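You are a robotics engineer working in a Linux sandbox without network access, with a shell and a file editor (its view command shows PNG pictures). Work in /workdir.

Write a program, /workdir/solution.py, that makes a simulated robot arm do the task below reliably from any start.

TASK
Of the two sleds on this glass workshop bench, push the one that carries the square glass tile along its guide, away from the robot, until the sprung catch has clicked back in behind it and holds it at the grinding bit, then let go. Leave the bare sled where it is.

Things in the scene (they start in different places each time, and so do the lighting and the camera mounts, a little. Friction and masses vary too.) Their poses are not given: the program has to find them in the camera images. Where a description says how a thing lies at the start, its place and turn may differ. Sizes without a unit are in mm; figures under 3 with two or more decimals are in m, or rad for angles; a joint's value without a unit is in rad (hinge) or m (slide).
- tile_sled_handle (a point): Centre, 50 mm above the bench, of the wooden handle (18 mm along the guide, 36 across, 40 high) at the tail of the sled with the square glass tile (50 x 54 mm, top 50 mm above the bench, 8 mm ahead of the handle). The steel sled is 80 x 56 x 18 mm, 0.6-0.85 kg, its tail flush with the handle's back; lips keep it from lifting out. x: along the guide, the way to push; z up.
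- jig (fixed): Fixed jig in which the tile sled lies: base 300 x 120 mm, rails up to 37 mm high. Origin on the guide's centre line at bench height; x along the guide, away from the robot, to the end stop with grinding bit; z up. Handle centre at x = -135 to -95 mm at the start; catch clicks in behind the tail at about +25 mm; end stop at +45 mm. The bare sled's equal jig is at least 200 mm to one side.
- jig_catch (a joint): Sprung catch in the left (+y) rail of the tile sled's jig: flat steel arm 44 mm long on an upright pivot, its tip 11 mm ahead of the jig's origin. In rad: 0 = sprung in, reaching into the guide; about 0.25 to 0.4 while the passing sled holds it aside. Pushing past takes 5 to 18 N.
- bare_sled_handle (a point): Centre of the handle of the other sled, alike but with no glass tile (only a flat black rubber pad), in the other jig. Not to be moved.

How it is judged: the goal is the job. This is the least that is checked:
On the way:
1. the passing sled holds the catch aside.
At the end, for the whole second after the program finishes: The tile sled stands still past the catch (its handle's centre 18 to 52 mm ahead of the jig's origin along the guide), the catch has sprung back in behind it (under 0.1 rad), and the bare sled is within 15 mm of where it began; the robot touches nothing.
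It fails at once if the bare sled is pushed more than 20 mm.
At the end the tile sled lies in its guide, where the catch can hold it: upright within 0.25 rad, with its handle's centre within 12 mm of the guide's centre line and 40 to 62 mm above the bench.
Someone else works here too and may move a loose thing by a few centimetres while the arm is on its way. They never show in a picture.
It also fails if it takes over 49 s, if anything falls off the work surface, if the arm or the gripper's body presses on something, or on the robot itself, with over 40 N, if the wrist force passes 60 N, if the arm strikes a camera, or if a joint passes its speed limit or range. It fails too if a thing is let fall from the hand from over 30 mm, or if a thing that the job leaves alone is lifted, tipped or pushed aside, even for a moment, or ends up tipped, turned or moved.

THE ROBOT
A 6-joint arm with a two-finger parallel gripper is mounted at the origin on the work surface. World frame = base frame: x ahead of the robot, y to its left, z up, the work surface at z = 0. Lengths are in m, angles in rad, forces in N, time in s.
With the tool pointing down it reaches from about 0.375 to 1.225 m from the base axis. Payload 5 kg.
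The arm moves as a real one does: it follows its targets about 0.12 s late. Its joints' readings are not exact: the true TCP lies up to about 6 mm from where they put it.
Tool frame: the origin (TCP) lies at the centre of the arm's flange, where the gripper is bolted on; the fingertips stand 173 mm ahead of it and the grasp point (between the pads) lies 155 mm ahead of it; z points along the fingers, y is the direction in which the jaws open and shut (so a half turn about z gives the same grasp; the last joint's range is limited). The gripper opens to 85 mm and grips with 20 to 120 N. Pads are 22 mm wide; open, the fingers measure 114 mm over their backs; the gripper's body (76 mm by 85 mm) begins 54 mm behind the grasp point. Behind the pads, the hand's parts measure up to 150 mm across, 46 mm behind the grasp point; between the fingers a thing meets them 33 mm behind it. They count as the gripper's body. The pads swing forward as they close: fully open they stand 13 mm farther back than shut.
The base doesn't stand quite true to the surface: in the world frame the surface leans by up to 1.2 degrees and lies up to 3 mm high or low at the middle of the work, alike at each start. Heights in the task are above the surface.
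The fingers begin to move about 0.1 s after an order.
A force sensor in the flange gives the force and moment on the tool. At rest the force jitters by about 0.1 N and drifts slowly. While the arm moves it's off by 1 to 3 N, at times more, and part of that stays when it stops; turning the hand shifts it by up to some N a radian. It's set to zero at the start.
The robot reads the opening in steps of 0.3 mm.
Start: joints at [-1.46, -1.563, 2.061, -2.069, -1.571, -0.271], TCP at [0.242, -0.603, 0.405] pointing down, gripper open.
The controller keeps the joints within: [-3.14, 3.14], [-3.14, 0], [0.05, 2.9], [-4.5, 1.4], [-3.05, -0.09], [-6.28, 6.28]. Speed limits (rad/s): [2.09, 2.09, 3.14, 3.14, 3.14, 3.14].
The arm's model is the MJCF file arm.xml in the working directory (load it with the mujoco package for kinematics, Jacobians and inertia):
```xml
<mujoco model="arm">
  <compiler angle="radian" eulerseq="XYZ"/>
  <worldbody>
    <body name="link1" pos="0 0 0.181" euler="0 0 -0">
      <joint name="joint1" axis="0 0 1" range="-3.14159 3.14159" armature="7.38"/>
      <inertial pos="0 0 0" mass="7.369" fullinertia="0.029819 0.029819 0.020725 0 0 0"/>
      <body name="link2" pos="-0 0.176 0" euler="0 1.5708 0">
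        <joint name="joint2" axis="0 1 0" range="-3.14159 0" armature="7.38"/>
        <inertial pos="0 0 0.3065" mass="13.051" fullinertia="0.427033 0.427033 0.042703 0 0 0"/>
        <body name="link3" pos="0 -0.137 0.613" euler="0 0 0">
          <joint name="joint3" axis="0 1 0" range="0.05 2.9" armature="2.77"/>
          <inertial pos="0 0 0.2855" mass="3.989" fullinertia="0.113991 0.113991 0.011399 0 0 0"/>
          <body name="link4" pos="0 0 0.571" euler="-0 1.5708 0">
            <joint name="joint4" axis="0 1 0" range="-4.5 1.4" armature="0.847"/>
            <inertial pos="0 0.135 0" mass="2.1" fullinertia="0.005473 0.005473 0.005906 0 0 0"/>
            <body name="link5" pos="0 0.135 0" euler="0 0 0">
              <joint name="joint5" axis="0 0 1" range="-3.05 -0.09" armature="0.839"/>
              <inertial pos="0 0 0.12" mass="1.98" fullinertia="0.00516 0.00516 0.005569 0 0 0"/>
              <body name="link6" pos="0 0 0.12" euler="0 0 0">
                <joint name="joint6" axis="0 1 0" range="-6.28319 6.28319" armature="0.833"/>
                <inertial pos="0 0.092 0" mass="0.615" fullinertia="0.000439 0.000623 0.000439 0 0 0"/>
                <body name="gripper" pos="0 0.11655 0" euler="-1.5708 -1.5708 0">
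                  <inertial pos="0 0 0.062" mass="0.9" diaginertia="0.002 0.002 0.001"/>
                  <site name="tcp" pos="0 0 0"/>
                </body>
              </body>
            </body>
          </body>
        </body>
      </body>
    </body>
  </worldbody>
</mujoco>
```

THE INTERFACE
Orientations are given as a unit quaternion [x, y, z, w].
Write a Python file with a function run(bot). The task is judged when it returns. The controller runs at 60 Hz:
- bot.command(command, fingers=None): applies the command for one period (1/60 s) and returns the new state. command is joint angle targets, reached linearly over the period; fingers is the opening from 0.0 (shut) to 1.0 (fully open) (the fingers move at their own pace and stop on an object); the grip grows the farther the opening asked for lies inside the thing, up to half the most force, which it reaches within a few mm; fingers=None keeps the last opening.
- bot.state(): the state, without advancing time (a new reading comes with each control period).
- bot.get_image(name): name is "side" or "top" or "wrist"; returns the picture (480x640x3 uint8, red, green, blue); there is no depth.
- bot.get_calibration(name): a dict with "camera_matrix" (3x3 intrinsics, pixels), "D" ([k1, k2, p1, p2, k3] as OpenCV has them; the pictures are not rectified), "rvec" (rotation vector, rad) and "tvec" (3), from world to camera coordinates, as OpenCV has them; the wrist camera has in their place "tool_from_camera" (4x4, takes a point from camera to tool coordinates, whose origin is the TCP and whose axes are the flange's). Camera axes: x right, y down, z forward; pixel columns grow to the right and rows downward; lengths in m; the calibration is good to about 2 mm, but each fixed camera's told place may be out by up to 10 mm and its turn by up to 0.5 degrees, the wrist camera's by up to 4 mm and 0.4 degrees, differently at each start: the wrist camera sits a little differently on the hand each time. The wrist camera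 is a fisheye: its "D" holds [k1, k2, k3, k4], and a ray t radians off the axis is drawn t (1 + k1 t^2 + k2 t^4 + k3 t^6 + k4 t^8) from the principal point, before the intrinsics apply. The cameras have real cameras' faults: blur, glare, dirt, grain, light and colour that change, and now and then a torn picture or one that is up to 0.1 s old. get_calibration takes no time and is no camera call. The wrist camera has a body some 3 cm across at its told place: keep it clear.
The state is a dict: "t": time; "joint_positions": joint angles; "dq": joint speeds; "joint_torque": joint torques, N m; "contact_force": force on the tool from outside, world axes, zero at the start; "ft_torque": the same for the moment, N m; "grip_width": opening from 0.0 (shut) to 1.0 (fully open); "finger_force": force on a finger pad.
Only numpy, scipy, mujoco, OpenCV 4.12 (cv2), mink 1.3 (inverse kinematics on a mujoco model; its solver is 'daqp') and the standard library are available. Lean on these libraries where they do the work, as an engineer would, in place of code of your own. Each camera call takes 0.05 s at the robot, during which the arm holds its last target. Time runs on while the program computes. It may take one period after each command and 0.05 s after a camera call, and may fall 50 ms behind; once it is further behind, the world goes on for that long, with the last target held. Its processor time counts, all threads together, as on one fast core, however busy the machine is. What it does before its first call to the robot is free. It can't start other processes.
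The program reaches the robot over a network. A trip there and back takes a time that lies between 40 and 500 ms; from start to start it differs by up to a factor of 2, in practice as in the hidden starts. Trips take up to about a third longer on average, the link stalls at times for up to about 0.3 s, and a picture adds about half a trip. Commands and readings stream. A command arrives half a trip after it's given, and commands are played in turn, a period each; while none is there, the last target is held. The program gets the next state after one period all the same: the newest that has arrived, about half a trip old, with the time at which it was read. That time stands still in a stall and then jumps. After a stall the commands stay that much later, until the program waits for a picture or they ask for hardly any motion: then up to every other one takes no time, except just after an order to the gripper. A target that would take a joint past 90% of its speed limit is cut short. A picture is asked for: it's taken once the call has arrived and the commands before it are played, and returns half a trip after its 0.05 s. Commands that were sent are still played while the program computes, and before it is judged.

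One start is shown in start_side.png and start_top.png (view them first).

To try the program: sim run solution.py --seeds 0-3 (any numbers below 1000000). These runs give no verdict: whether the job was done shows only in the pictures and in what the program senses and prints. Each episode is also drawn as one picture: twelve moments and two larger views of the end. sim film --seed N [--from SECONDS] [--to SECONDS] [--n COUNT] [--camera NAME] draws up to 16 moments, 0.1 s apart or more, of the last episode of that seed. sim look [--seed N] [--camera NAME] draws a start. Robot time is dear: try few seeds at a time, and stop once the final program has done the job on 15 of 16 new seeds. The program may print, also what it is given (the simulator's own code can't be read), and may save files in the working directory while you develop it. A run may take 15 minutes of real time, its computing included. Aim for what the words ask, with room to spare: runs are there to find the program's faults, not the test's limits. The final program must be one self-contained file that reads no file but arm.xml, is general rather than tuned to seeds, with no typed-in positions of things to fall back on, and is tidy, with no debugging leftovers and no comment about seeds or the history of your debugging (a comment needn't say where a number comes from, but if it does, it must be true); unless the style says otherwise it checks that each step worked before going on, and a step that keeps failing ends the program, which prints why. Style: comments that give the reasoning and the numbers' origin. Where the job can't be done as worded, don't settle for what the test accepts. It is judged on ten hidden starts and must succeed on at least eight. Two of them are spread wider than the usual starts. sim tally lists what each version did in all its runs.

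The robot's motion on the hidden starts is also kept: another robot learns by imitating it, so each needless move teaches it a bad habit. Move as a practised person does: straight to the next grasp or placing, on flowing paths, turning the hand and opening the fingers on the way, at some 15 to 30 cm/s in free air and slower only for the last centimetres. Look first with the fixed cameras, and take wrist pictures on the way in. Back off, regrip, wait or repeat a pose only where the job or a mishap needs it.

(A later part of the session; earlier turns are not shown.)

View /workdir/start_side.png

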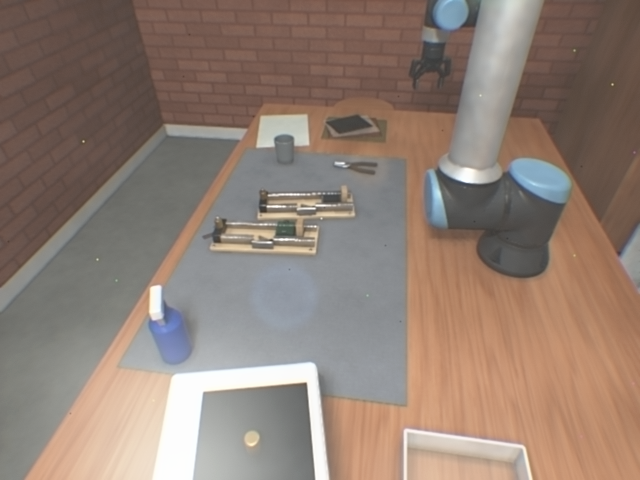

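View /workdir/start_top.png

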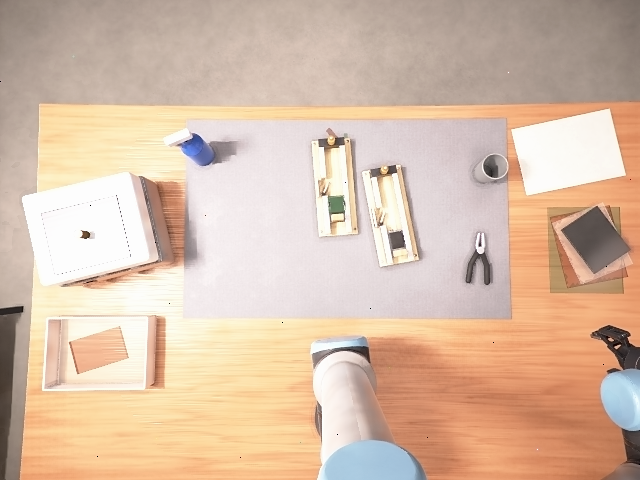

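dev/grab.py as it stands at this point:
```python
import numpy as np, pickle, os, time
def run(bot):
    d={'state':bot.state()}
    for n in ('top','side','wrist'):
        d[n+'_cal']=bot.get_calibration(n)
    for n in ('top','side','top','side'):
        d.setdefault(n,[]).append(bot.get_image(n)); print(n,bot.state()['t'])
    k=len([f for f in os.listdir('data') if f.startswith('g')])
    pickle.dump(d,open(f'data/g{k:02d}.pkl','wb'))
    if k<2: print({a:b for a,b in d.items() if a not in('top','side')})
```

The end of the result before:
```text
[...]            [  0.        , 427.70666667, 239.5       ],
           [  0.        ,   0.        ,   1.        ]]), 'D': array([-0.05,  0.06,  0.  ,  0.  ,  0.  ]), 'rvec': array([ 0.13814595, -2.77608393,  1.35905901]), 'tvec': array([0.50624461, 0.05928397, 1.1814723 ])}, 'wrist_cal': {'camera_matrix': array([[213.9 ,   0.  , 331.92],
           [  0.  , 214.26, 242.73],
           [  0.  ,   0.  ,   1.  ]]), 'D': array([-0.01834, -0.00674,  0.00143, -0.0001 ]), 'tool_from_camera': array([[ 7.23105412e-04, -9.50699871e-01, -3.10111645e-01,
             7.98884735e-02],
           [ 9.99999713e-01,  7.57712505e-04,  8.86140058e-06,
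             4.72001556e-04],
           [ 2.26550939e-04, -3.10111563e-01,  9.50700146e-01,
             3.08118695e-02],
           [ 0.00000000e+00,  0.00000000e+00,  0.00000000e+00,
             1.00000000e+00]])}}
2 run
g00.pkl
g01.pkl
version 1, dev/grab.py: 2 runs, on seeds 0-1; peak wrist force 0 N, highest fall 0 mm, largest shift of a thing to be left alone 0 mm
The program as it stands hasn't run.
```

```bash
cd /workdir; sim run dev/grab.py --seeds 2-11 | grep -E "seed|top"|head -50; python3 -c "
import cv2,numpy as np,pickle,glob
L=[]
for f in sorted(glob.glob('data/g*.pkl')):
    d=pickle.load(open(f,'rb'));L.append(cv2.resize(d['top'][0][90:330,170:490,::-1],None,fx=1.5,fy=1.5,interpolation=cv2.INTER_CUBIC))
    for n in ('top','side'):
        c=d[n+'_cal'];R=cv2.Rodrigues(c['rvec'])[0];print(n,(-R.T@c['tvec']).round(3),end=' ')
    print()
cv2.imwrite('dev/a.png',np.vstack([np.hstack(L[i:i+4]) for i in (0,4,8)]))"
```

View /workdir/dev/a.png

```text
seed 2: ran (2.62 s)
    top 0.2333
    top 0.8833
seed 3: ran (2.74 s)
    top 0.25
    top 0.975
seed 4: ran (2.78 s)
    top 0.2417
    top 1.0083
seed 5: ran (2.73 s)
    top 0.2583
    top 0.9583
seed 6: ran (2.82 s)
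    top 0.2333
    top 0.9
seed 7: ran (2.86 s)
    top 0.2667
    top 1.0583
seed 8: ran (2.53 s)
    top 0.2417
    top 0.8333
seed 9: ran (2.54 s)
    top 0.225
    top 0.8583
seed 10: ran (2.68 s)
    top 0.2417
    top 0.9083
seed 11: ran (2.69 s)
    top 0.2333
    top 0.9333
top [0.433 0.056 1.217] side [0.394 0.946 0.777] 
top [0.427 0.078 1.195] side [0.41  0.943 0.773] 
top [0.457 0.045 1.234] side [0.411 0.96  0.771] 
top [0.444 0.048 1.218] side [0.387 0.953 0.771] 
top [0.428 0.047 1.201] side [0.396 0.957 0.782] 
top [0.433 0.056 1.226] side [0.398 0.943 0.794] 
top [0.429 0.069 1.233] side [0.418 0.962 0.774] 
top [0.423 0.062 1.196] side [0.394 0.974 0.766] 
top [0.411 0.055 1.205] side [0.385 0.942 0.773] 
top [0.446 0.053 1.215] side [0.385 0.968 0.773] 
top [0.438 0.058 1.231] side [0.412 0.932 0.786] 
top [0.426 0.047 1.217] side [0.404 0.973 0.772]
```

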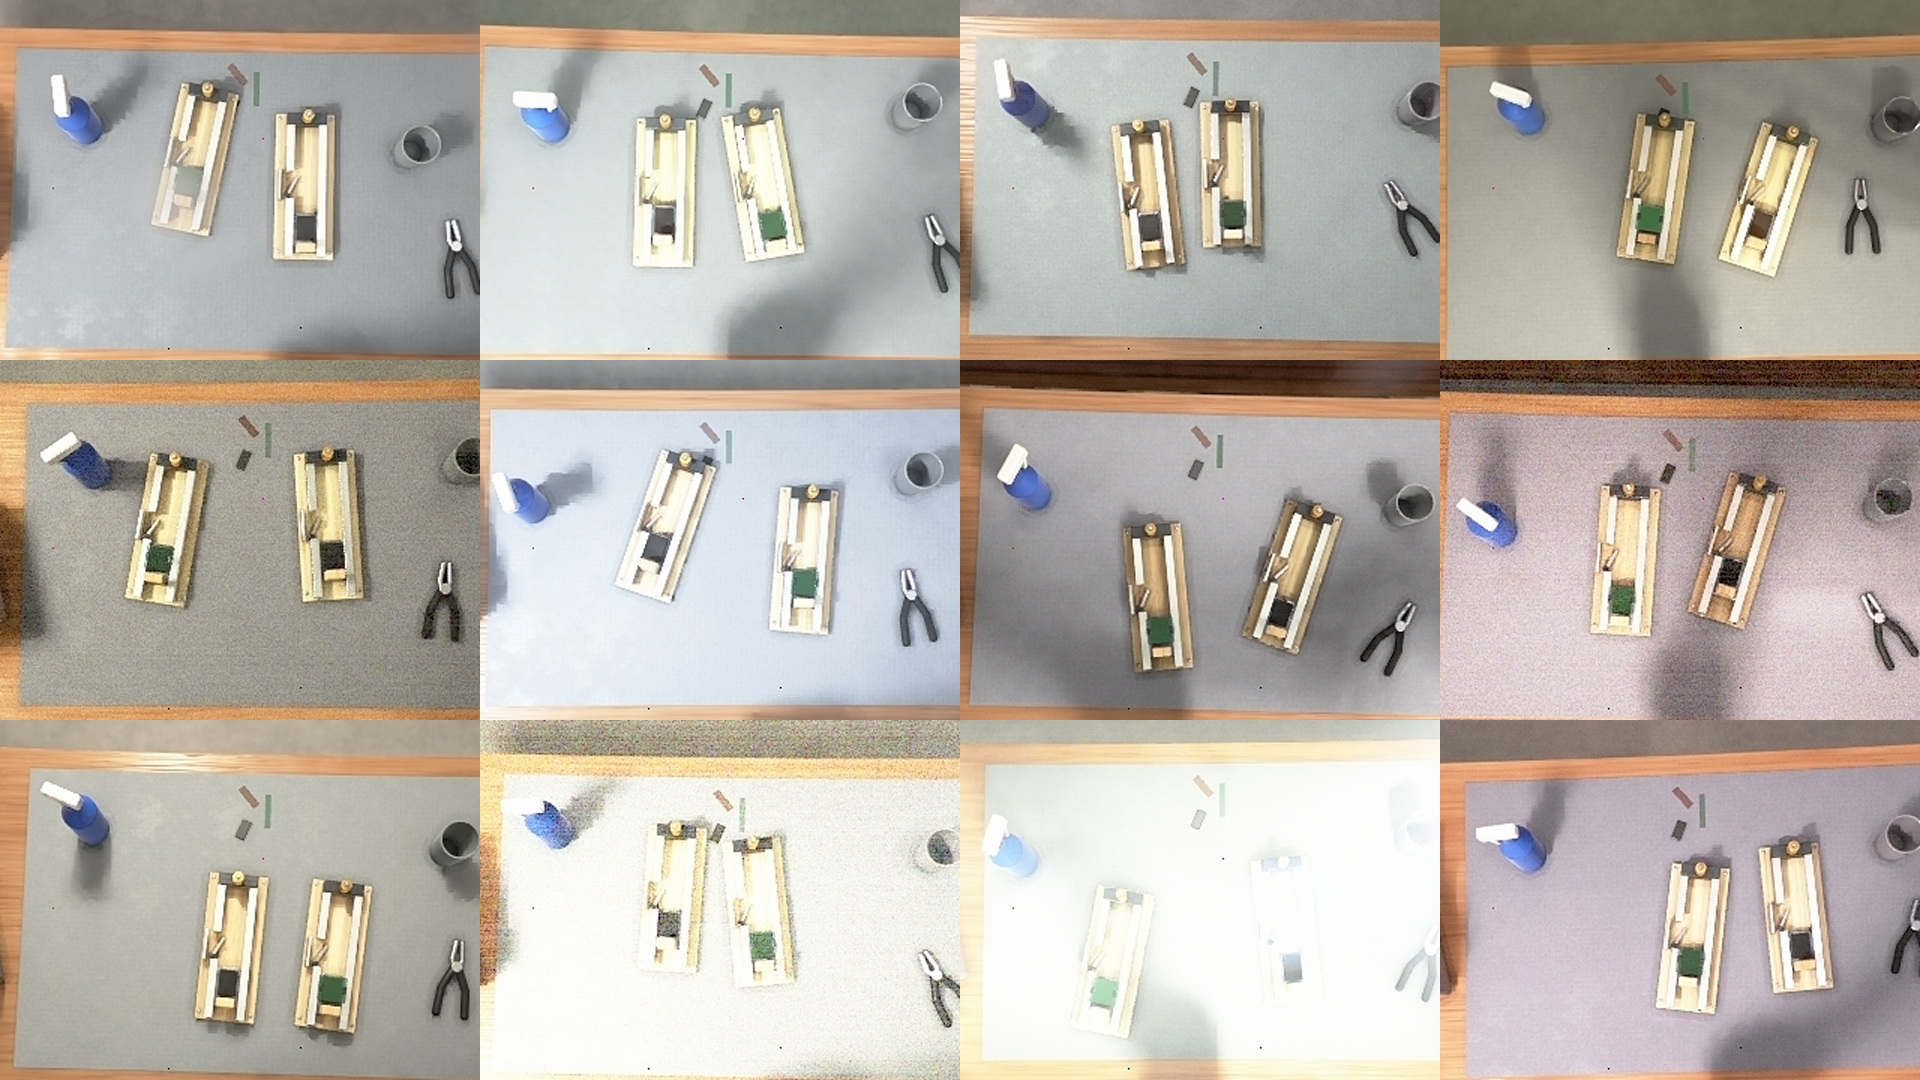

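```bash
cd /workdir; python3 -c "
import cv2,numpy as np,pickle,glob
L=[];M=[]
for f in sorted(glob.glob('data/g*.pkl')):
    d=pickle.load(open(f,'rb'));L.append(cv2.resize(d['top'][1][90:330,170:490,::-1],None,fx=1.5,fy=1.5,interpolation=cv2.INTER_CUBIC))
    M.append(cv2.resize(d['side'][0][160:340,150:390,::-1],None,fx=2,fy=2,interpolation=cv2.INTER_CUBIC))
cv2.imwrite('dev/a.png',np.vstack([np.hstack(L[i:i+4]) for i in (0,4,8)]))
cv2.imwrite('dev/b.png',np.vstack([np.hstack(M[i:i+4]) for i in (0,4,8)]))"
```

View /workdir/dev/a.png

View /workdir/dev/b.png

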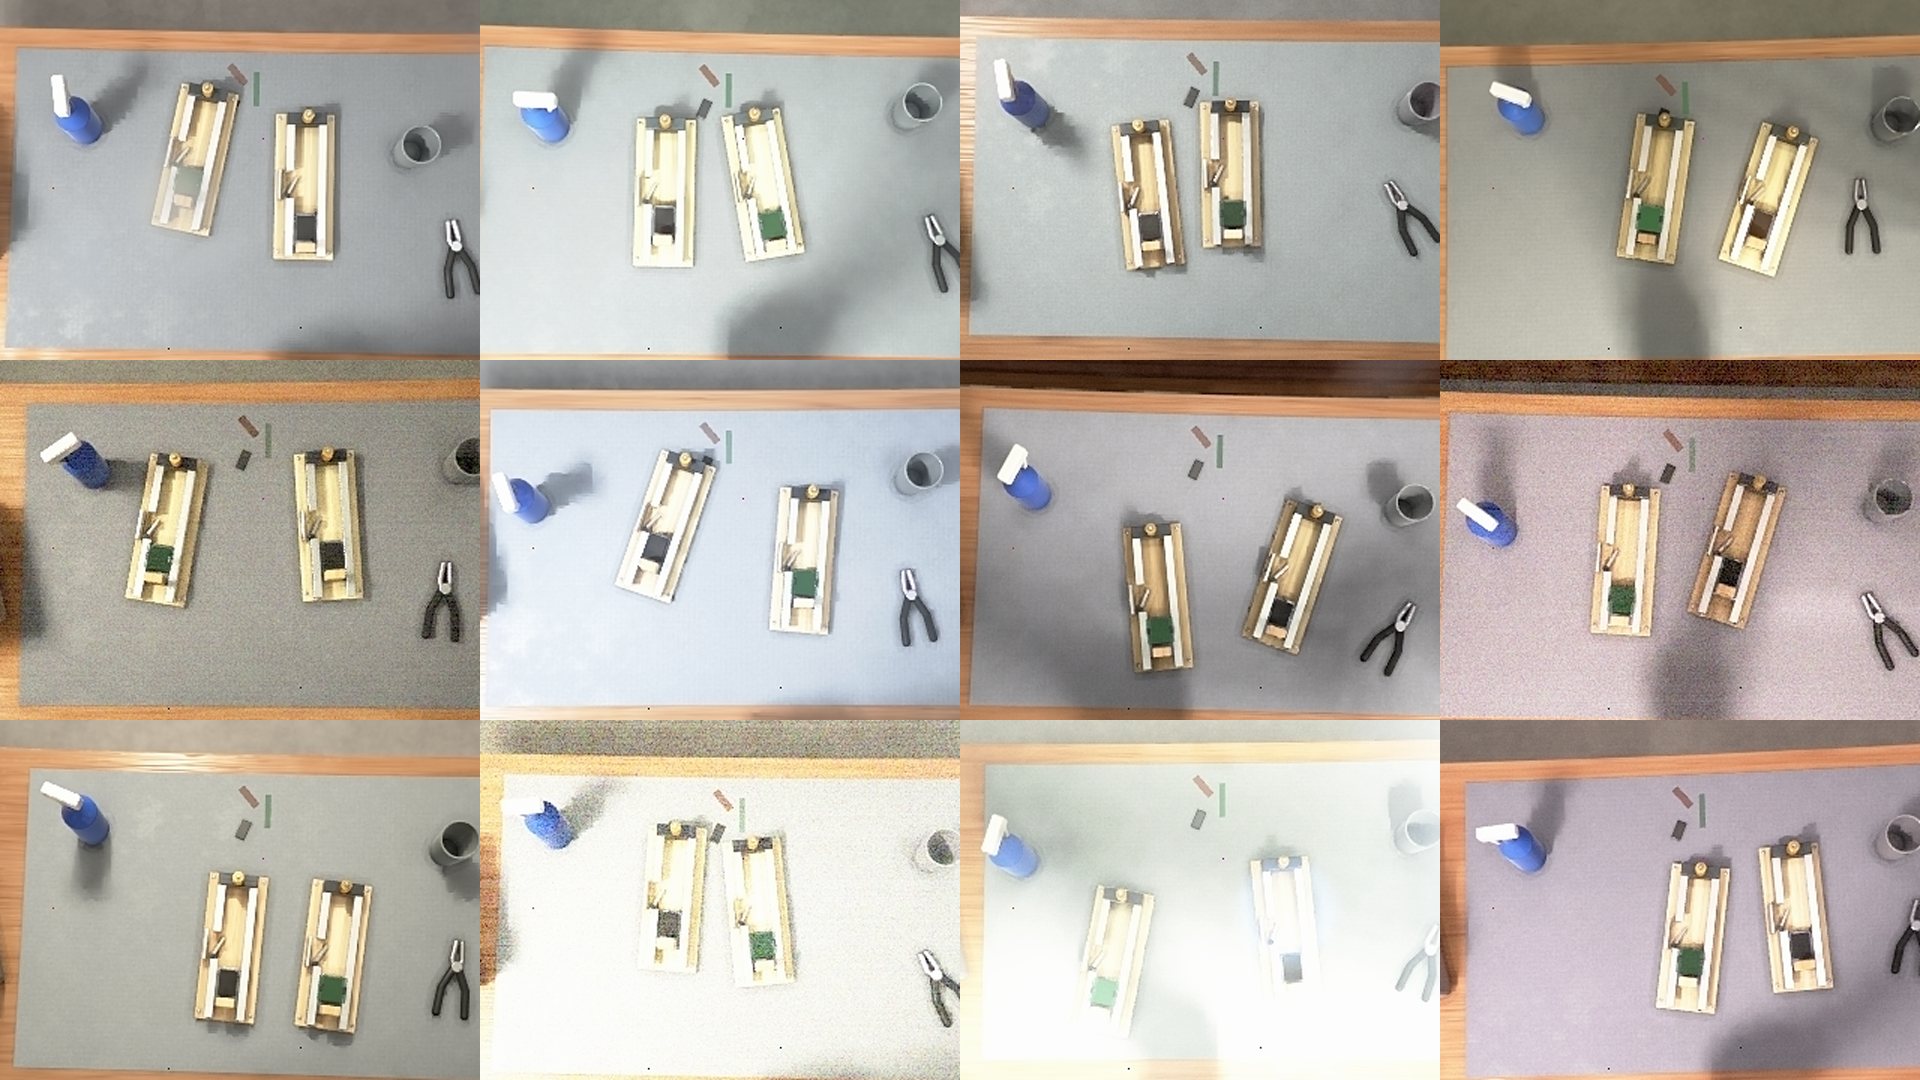

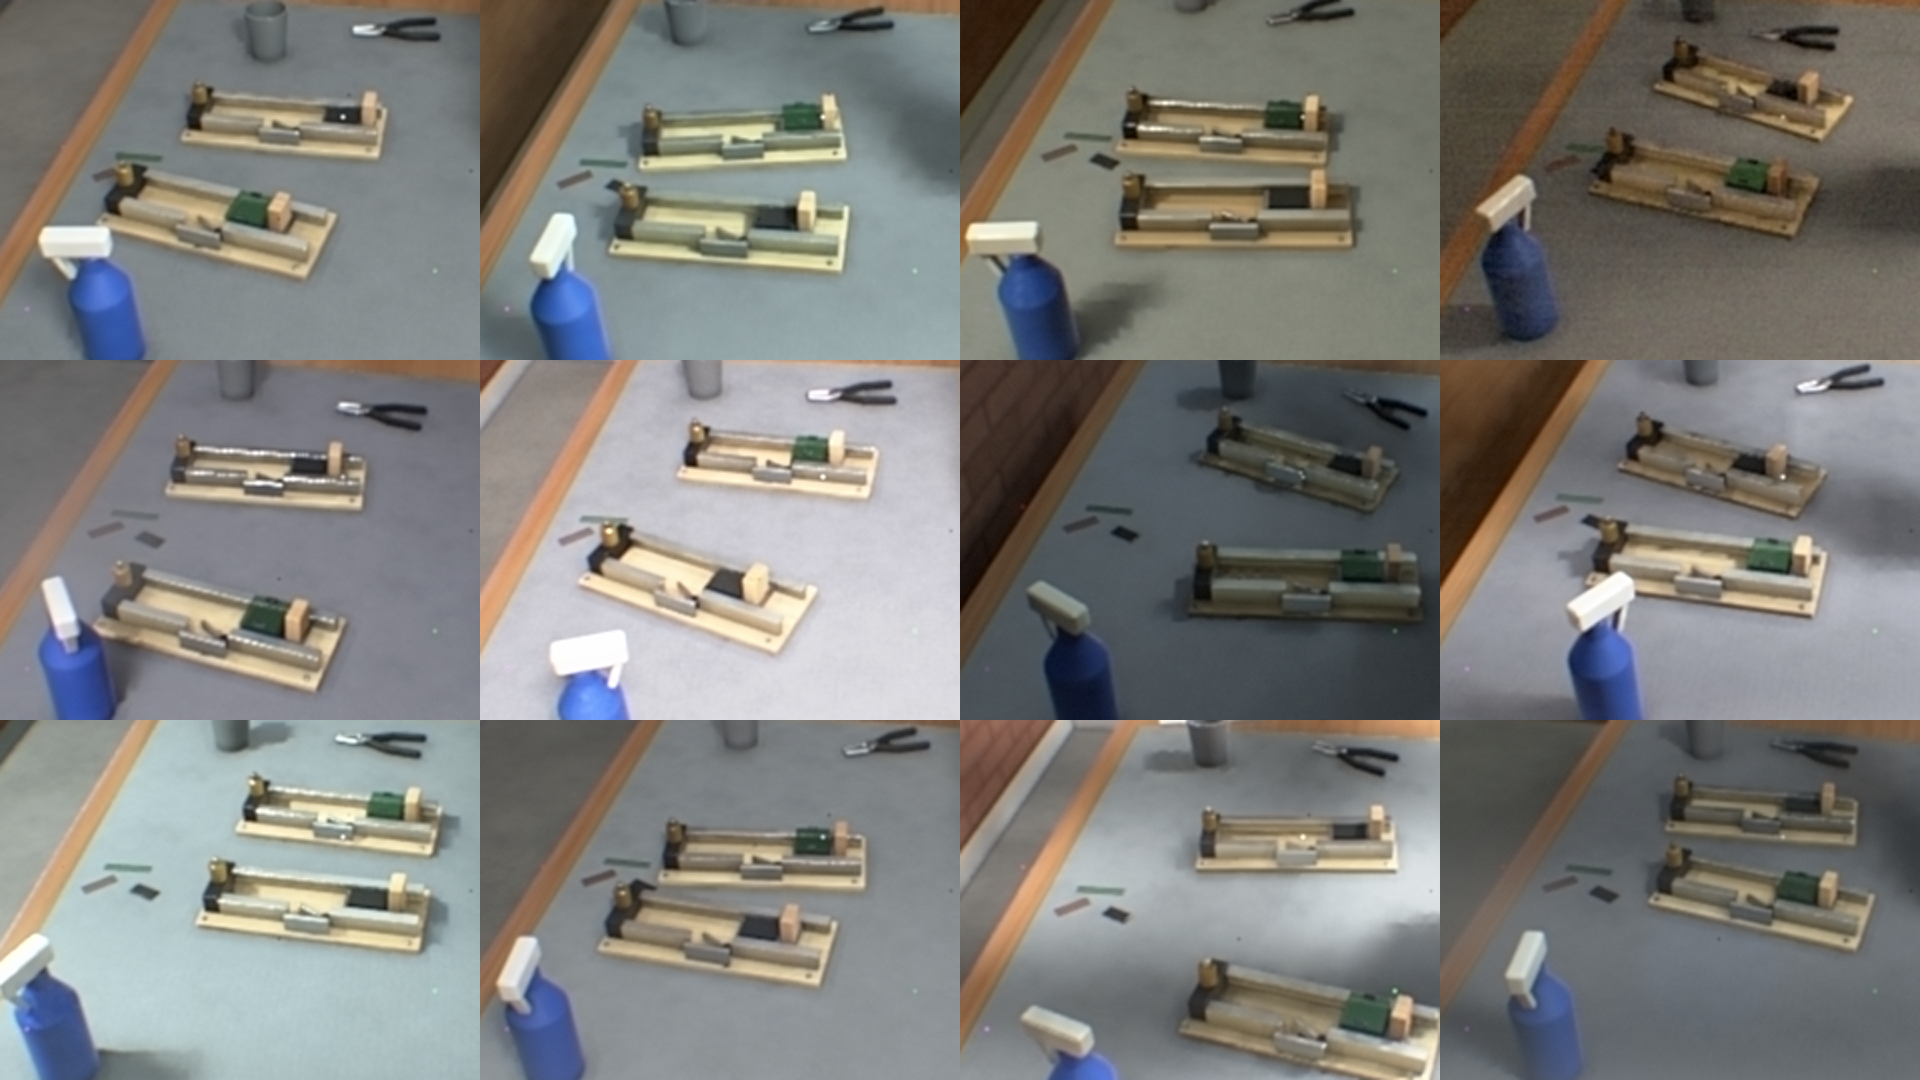

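```bash
cd /workdir; cat > dev/common.py <<'E'
import numpy as np, cv2, mujoco, pickle
from scipy.spatial.transform import Rotation as Rot
M=mujoco.MjModel.from_xml_path('/workdir/arm.xml'); Dt=mujoco.MjData(M)
def fk(q):
    Dt.qpos[:]=q; mujoco.mj_kinematics(M,Dt); T=np.eye(4); T[:3,:3]=Dt.site_xmat[0].reshape(3,3); T[:3,3]=Dt.site_xpos[0]; return T
def ortho(img,c,z,x0,x1,y0,y1,res):
    xs=np.arange(x1,x0,-res); ys=np.arange(y1,y0,-res)
    X,Y=np.meshgrid(xs,ys,indexing='ij'); P=np.stack([X,Y,0*X+z],-1).reshape(-1,3)
    uv=cv2.projectPoints(P,c['rvec'],c['tvec'],c['camera_matrix'],c['D'])[0].reshape(*X.shape,2).astype('f4')
    return cv2.remap(img,uv,None,cv2.INTER_CUBIC)
E
python3 -c "
import sys;sys.path.insert(0,'dev')
from common import *
d=pickle.load(open('data/g08.pkl','rb'))
print(fk(d['state']['joint_positions']).round(3))
a=[ortho(d[n][0],d[n+'_cal'],0.03,0.3,0.9,-0.3,0.3,0.001) for n in('top','side')]
cv2.imwrite('dev/a.png',np.hstack(a)[...,::-1])"
```

View /workdir/dev/a.png

```text
[[ 0.373 -0.928  0.     0.242]
 [-0.928 -0.373 -0.    -0.603]
 [ 0.     0.    -1.     0.405]
 [ 0.     0.     0.     1.   ]]
```

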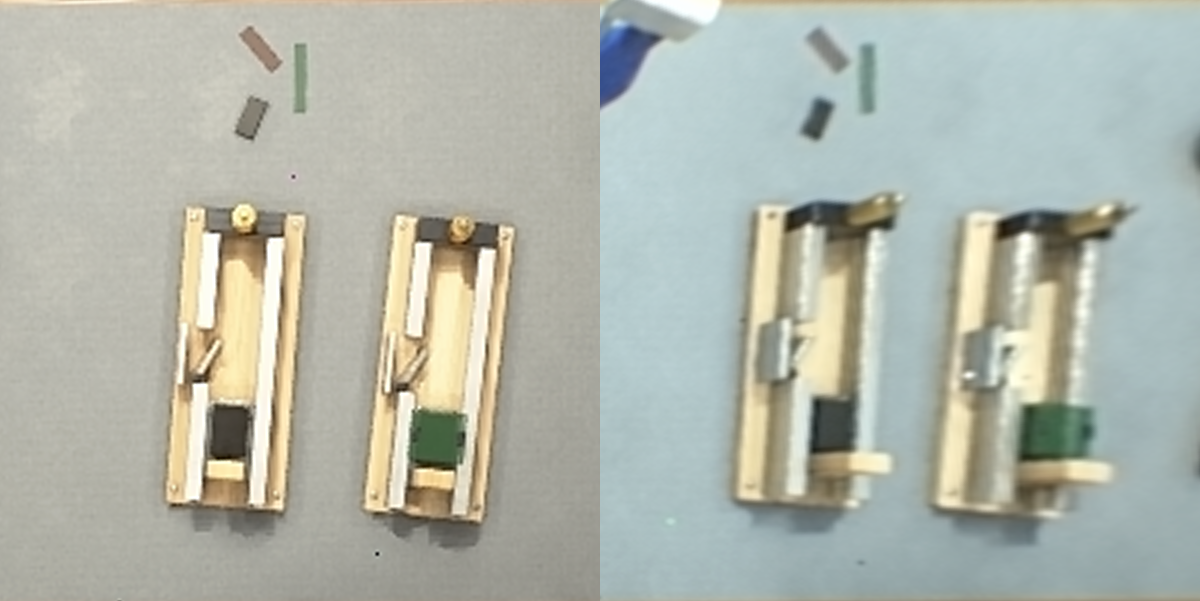

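```bash
cd /workdir; cat > dev/survey.py <<'E'
import numpy as np, pickle, mujoco
from scipy.spatial.transform import Rotation as Rot
M=mujoco.MjModel.from_xml_path('arm.xml'); D=mujoco.MjData(M)
def fk(q):
    D.qpos[:]=q; mujoco.mj_kinematics(M,D); mujoco.mj_comPos(M,D); return D.site_xpos[0].copy(),D.site_xmat[0].reshape(3,3).copy()
def ik(p,R,q):
    q=q.copy();J=np.zeros((6,6))
    for _ in range(40):
        a,B=fk(q); e=np.r_[p-a,Rot.from_matrix(R@B.T).as_rotvec()]
        mujoco.mj_jacSite(M,D,J[:3],J[3:],0); dq=np.linalg.solve(J,e); q+=dq*min(1,.3/(abs(dq).max()+1e-9))
    return q
def run(bot):
    q=bot.state()['joint_positions'].copy(); out={'cal':bot.get_calibration('wrist'),'v':[]}; log=[]
    yaw=-0.115; o=np.array([.532,-.14,0]); Rj=Rot.from_euler('z',yaw).as_matrix()
    for (x,y,z,T) in [(-.15,0,.13,2.8),(-.15,0,.095,.8),(-.06,0,.095,.9),(0.03,0,.095,.9),(0,.08,.095,.9),(-.06,-.08,.095,1.2)]:
        q1=ik(o+Rj@[x,y,z+.173],Rj@np.diag([1,-1,-1]),q); n=int(T*60)
        for i in range(1,n+16):
            u=min(1,i/n); c=q+(q1-q)*(10*u**3-15*u**4+6*u**5); s=bot.command(c,0.0); log.append((c,s))
        q=q1; im=bot.get_image('wrist'); out['v'].append((im,bot.state()))
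    out['log']=log
    pickle.dump(out,open('data/survey.pkl','wb'))
E
sim run dev/survey.py --seeds 8; python3 -c "
import cv2,numpy as np,pickle
d=pickle.load(open('data/survey.pkl','rb'));L=[v[0][...,::-1] for v in d['v']]
cv2.imwrite('dev/a.png',np.vstack([np.hstack(L[:3]),np.hstack(L[3:])]))
cv2.imwrite('dev/b.png',cv2.resize(L[2][40:400,170:490],None,fx=3.5,fy=3.5,interpolation=cv2.INTER_CUBIC))"
```

View /workdir/dev/a.png

View /workdir/dev/b.png

```text
seed 8: ran (12.19 s)
  peaks (forces smoothed over 0.04 s; joint_speed as a share of its limit): {'wrist_N': 1.73, 'joint_speed': 0.25}
seed 8 drawn, picture: /workdir/pics/film_13_8.png
1 run
```

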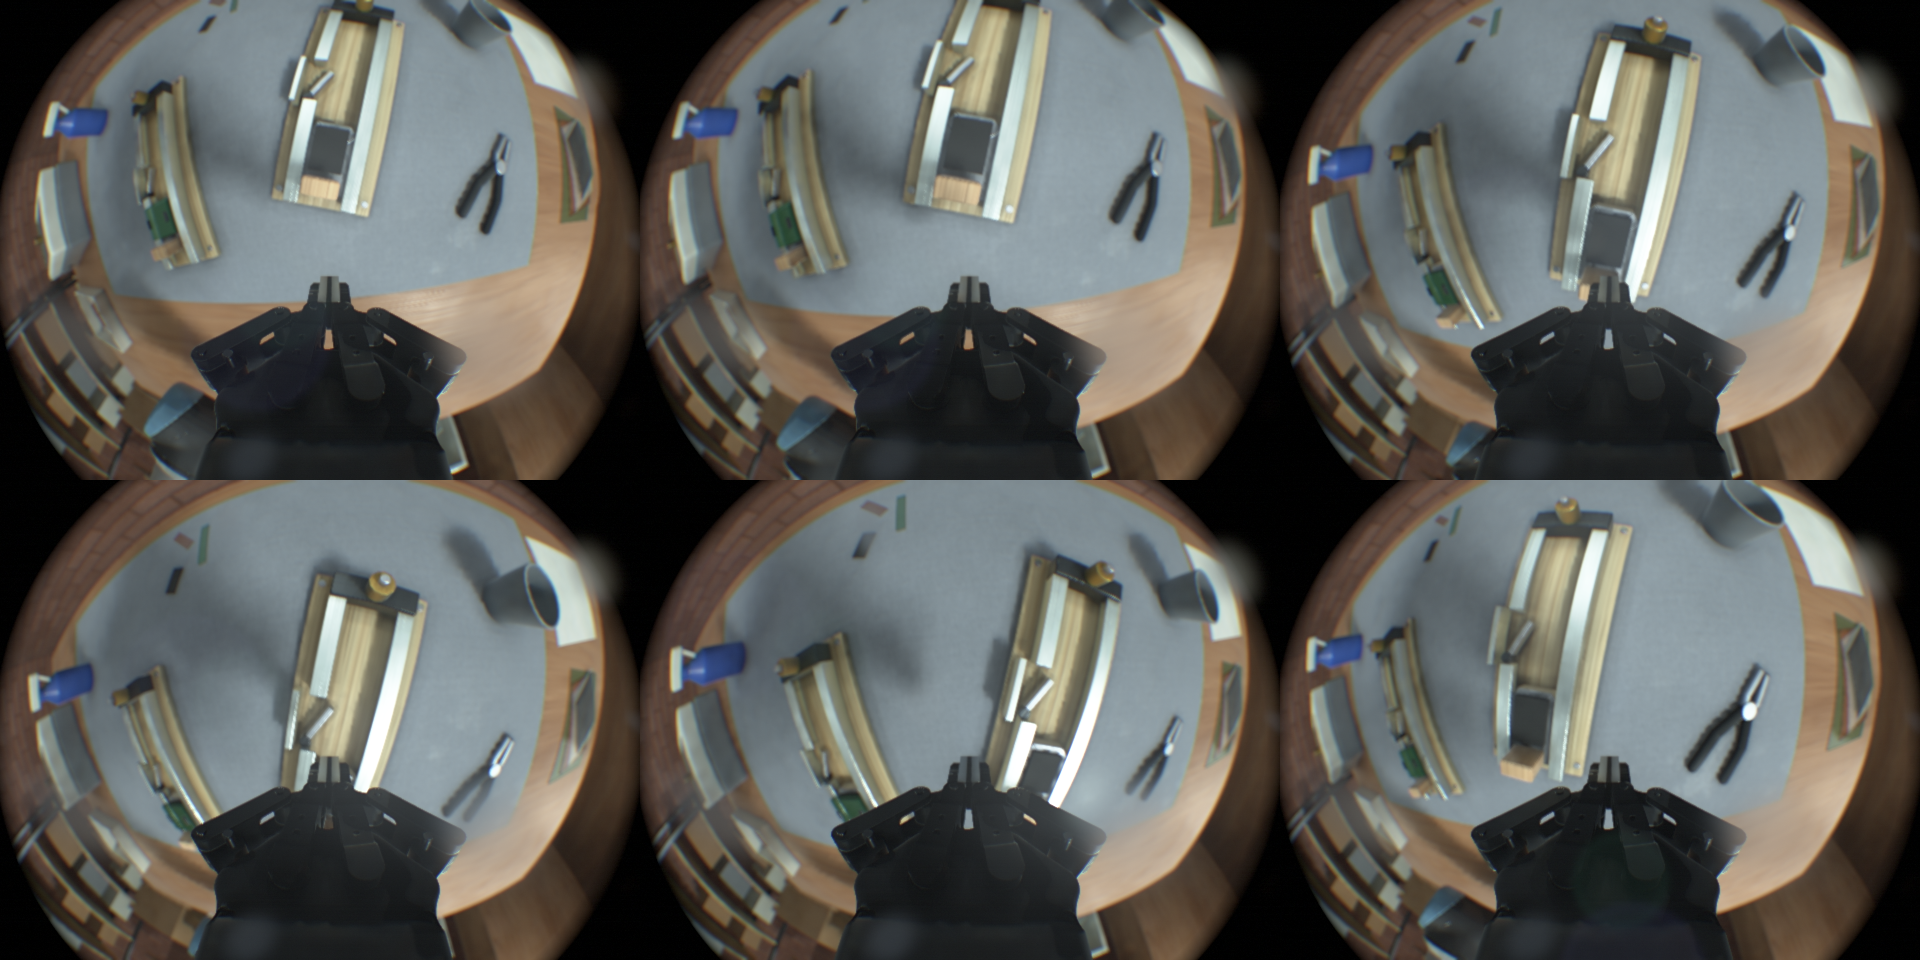

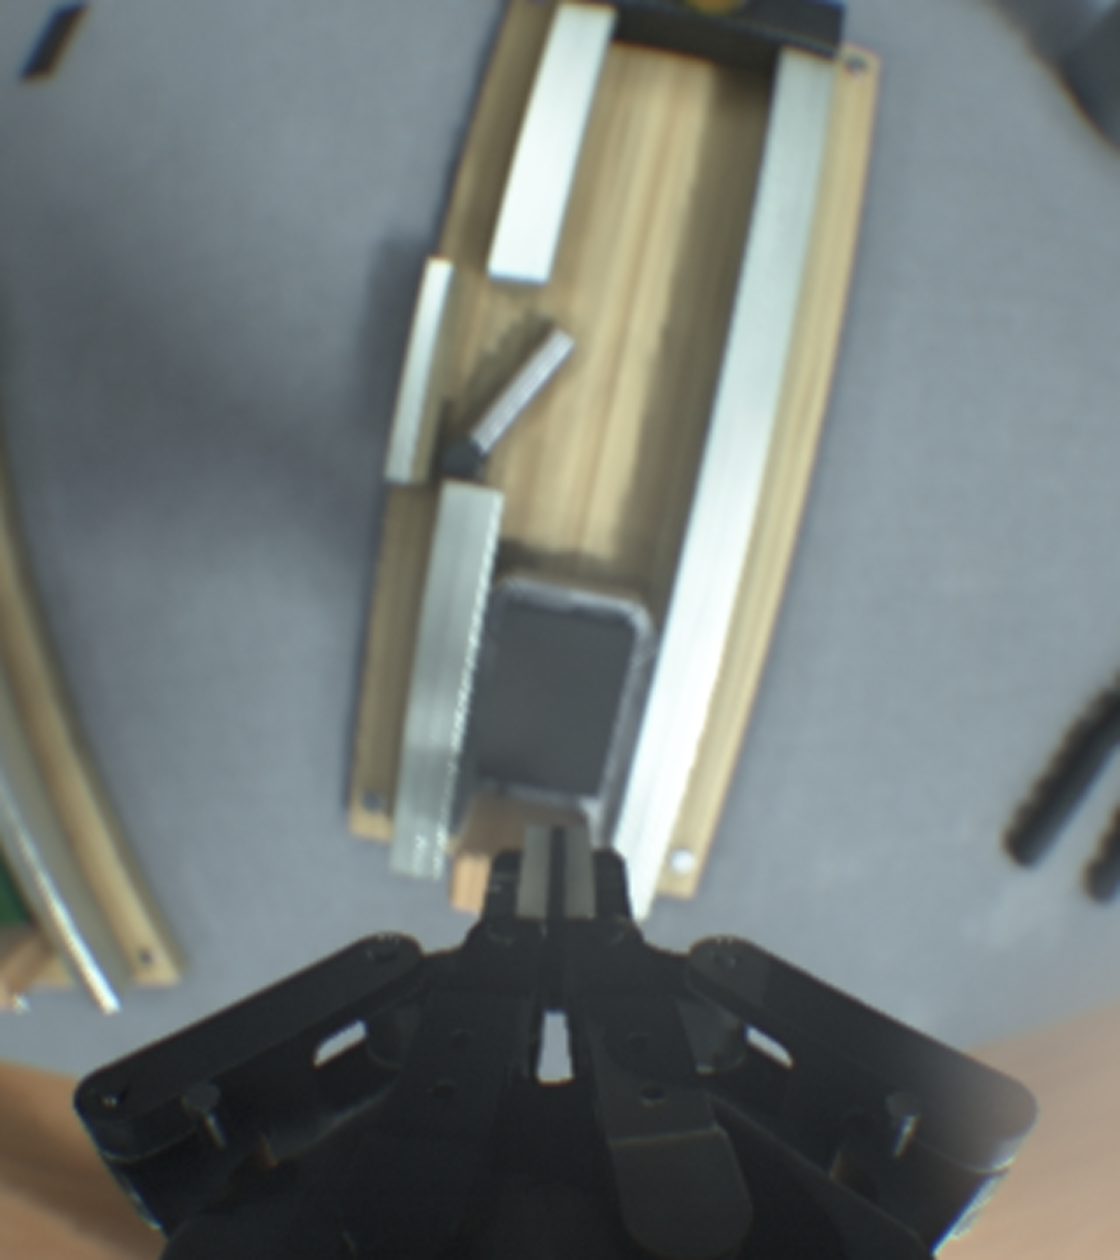

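```bash
cd /workdir; cat >> dev/common.py <<'E'
def wproj(P,cal,q):
    T=np.linalg.inv(fk(q)@cal['tool_from_camera']); Pc=P@T[:3,:3].T+T[:3,3]
    return cv2.fisheye.projectPoints(Pc.reshape(-1,1,3),np.zeros(3),np.zeros(3),cal['camera_matrix'],cal['D'])[0].reshape(-1,2)
def wortho(img,cal,q,pose,z,res=0.0004,grid=True,xr=(-.17,.17),yr=(-.075,.075)):
    xs=np.arange(xr[1],xr[0],-res); ys=np.arange(yr[1],yr[0],-res)
    X,Y=np.meshgrid(xs,ys,indexing='ij'); c,s=np.cos(pose[2]),np.sin(pose[2])
    P=np.stack([pose[0]+c*X-s*Y,pose[1]+s*X+c*Y,0*X+z],-1).reshape(-1,3)
    o=cv2.remap(img,wproj(P,cal,q).reshape(*X.shape,2).astype('f4'),None,cv2.INTER_CUBIC)
    if grid:
        for x in np.arange(-.15,.151,.05): o[int(round((xr[1]-x)/res)),::4]=(255,0,0)
        for y in (-.05,0,.05): o[::4,int(round((yr[1]-y)/res))]=(255,0,0)
    return o
E
python3 -c "
import sys;sys.path.insert(0,'dev')
from common import *
d=pickle.load(open('data/survey.pkl','rb'))
pose=(.574,-.160,-.285)
for z,n in((.037,'a'),(.012,'b')):
  a=[wortho(d['v'][i][0],d['cal'],d['v'][i][1]['joint_positions'],pose,z) for i in (0,2,3,4,5)]
  cv2.imwrite(f'dev/{n}.png',np.hstack(a)[...,::-1])
for c,s in d['log'][::12]: print(round(s['t'],2),(fk(c)[:3,3]-fk(s['joint_positions'])[:3,3]).round(4),s['contact_force'].round(1),round(s['grip_width'],3),round(s['finger_force'],1))
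"
```

View /workdir/dev/a.png

View /workdir/dev/b.png

```text
0.0 [ 0.  0. -0.] [0. 0. 0.] 1.001 0.0
0.13 [ 0.0016  0.0018 -0.0002] [ 0.2 -0.2  0. ] 1.001 0.0
0.33 [ 0.0097  0.011  -0.0016] [ 0.  -0.2  0. ] 0.832 0.0
0.53 [ 0.023   0.0274 -0.004 ] [ 0.1 -0.5 -0.1] 0.471 0.0
0.72 [ 0.0367  0.0487 -0.0074] [-0.2 -0.3 -0.1] 0.113 0.0
0.93 [ 0.0439  0.0687 -0.0111] [ 0.4 -0.2 -1.1] 0.0 0.0
1.12 [ 0.045   0.0886 -0.0154] [ 0.7 -0.8  0.2] 0.0 0.0
1.33 [ 0.0358  0.0977 -0.0187] [ 2.9 -1.5  0.5] 0.0 0.0
1.53 [ 0.0231  0.0998 -0.0211] [ 2.8 -0.5 -0.2] 0.0 0.0
1.73 [ 0.0097  0.0924 -0.0216] [ 3.8 -0.9 -0.3] 0.0 0.0
1.93 [-0.0003  0.0796 -0.0205] [ 4.7 -0.2 -0.6] 0.0 0.0
2.13 [-0.0055  0.0572 -0.016 ] [ 4.8 -0.2 -0.1] 0.0 0.0
2.2 [-0.0083  0.0619 -0.018 ] [ 5.4 -0.5  0.2] 0.0 0.0
2.52 [-0.0054  0.0288 -0.0088] [ 5.5 -0.3  0.1] 0.0 0.0
2.73 [-0.0037  0.0178 -0.0056] [ 4.9 -0.2 -0.2] 0.0 0.0
2.93 [-0.001   0.0046 -0.0014] [ 5.7 -0.6 -0.3] 0.0 0.0
3.49 [ 0.0001 -0.0001 -0.0023] [ 6.  -0.4  0.2] 0.0 0.0
3.69 [ 0.0003 -0.0003 -0.0143] [ 6.2 -0.3  0.4] 0.0 0.0
3.89 [-0.0001  0.0001 -0.0209] [ 6.1 -0.2  0.7] 0.0 0.0
4.09 [-0.0003  0.0003 -0.0114] [5.6 0.2 0.1] 0.0 0.0
4.28 [-0.     0.    -0.002] [ 6.   0.1 -0.3] 0.0 0.0
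4.78 [ 0.0015 -0.0003  0.0002] [ 6.1 -0.   0.3] 0.0 0.0
4.97 [ 0.02  -0.004  0.002] [5.6 0.1 0.5] 0.0 0.0
5.18 [ 0.046  -0.0067  0.0015] [ 4.3 -0.1 -0.2] 0.0 0.0
5.38 [ 0.045  -0.0035 -0.0022] [ 5.3 -0.9 -0.6] 0.0 0.0
5.58 [ 0.0183 -0.0005 -0.0018] [ 6.1 -0.6 -0.2] 0.0 0.0
5.78 [ 0.0021  0.     -0.0003] [ 6.3 -0.2  0. ] 0.0 0.0
6.3 [ 0.0041 -0.0008  0.0003] [ 5.6 -0.4  0.3] 0.0 0.0
6.48 [ 0.0282 -0.0048  0.0016] [ 5.2 -0.5  0.2] 0.0 0.0
6.7 [ 0.0492 -0.0061  0.0004] [ 5.1  0.1 -0.7] 0.0 0.0
6.9 [ 0.0387 -0.0029 -0.0017] [ 5.5 -0.1  0.4] 0.0 0.0
7.1 [ 0.0109 -0.0004 -0.0009] [6.2 0.5 0.1] 0.0 0.0
7.6 [0. 0. 0.] [ 5.4 -0.4  0.1] 0.0 0.0
7.81 [-0.0014  0.008   0.0001] [ 5.5 -0.3 -0. ] 0.0 0.0
8.01 [-0.0069  0.0334  0.0002] [ 5.9 -1.1  0.5] 0.0 0.0
8.21 [-0.0118  0.0459 -0.0001] [ 5.6 -1.9  0.1] 0.0 0.0
8.39 [-0.0092  0.0307 -0.0002] [ 5.9 -0.4 -0.2] 0.0 0.0
8.61 [-0.0018  0.0055 -0.    ] [6.  0.5 0.5] 0.0 0.0
9.11 [-0.0001 -0.0003  0.    ] [ 6.1 -0.1  0.2] 0.0 0.0
9.32 [-0.0043 -0.0128  0.0001] [ 6.2 -0.2  0.2] 0.0 0.0
9.52 [-0.0167 -0.0438  0.0002] [ 5.7  1.6 -0.3] 0.0 0.0
9.71 [-0.0314 -0.0671  0.0001] [ 5.4 -1.1  0.5] 0.0 0.0
9.92 [-0.0365 -0.063  -0.0002] [ 6.4  0.8 -0.1] 0.0 0.0
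10.12 [-0.0243 -0.0359 -0.0002] [ 5.6  0.1 -0. ] 0.0 0.0
10.32 [-0.0068 -0.0092 -0.0001] [ 6.2 -0.4 -0.4] 0.0 0.0
```

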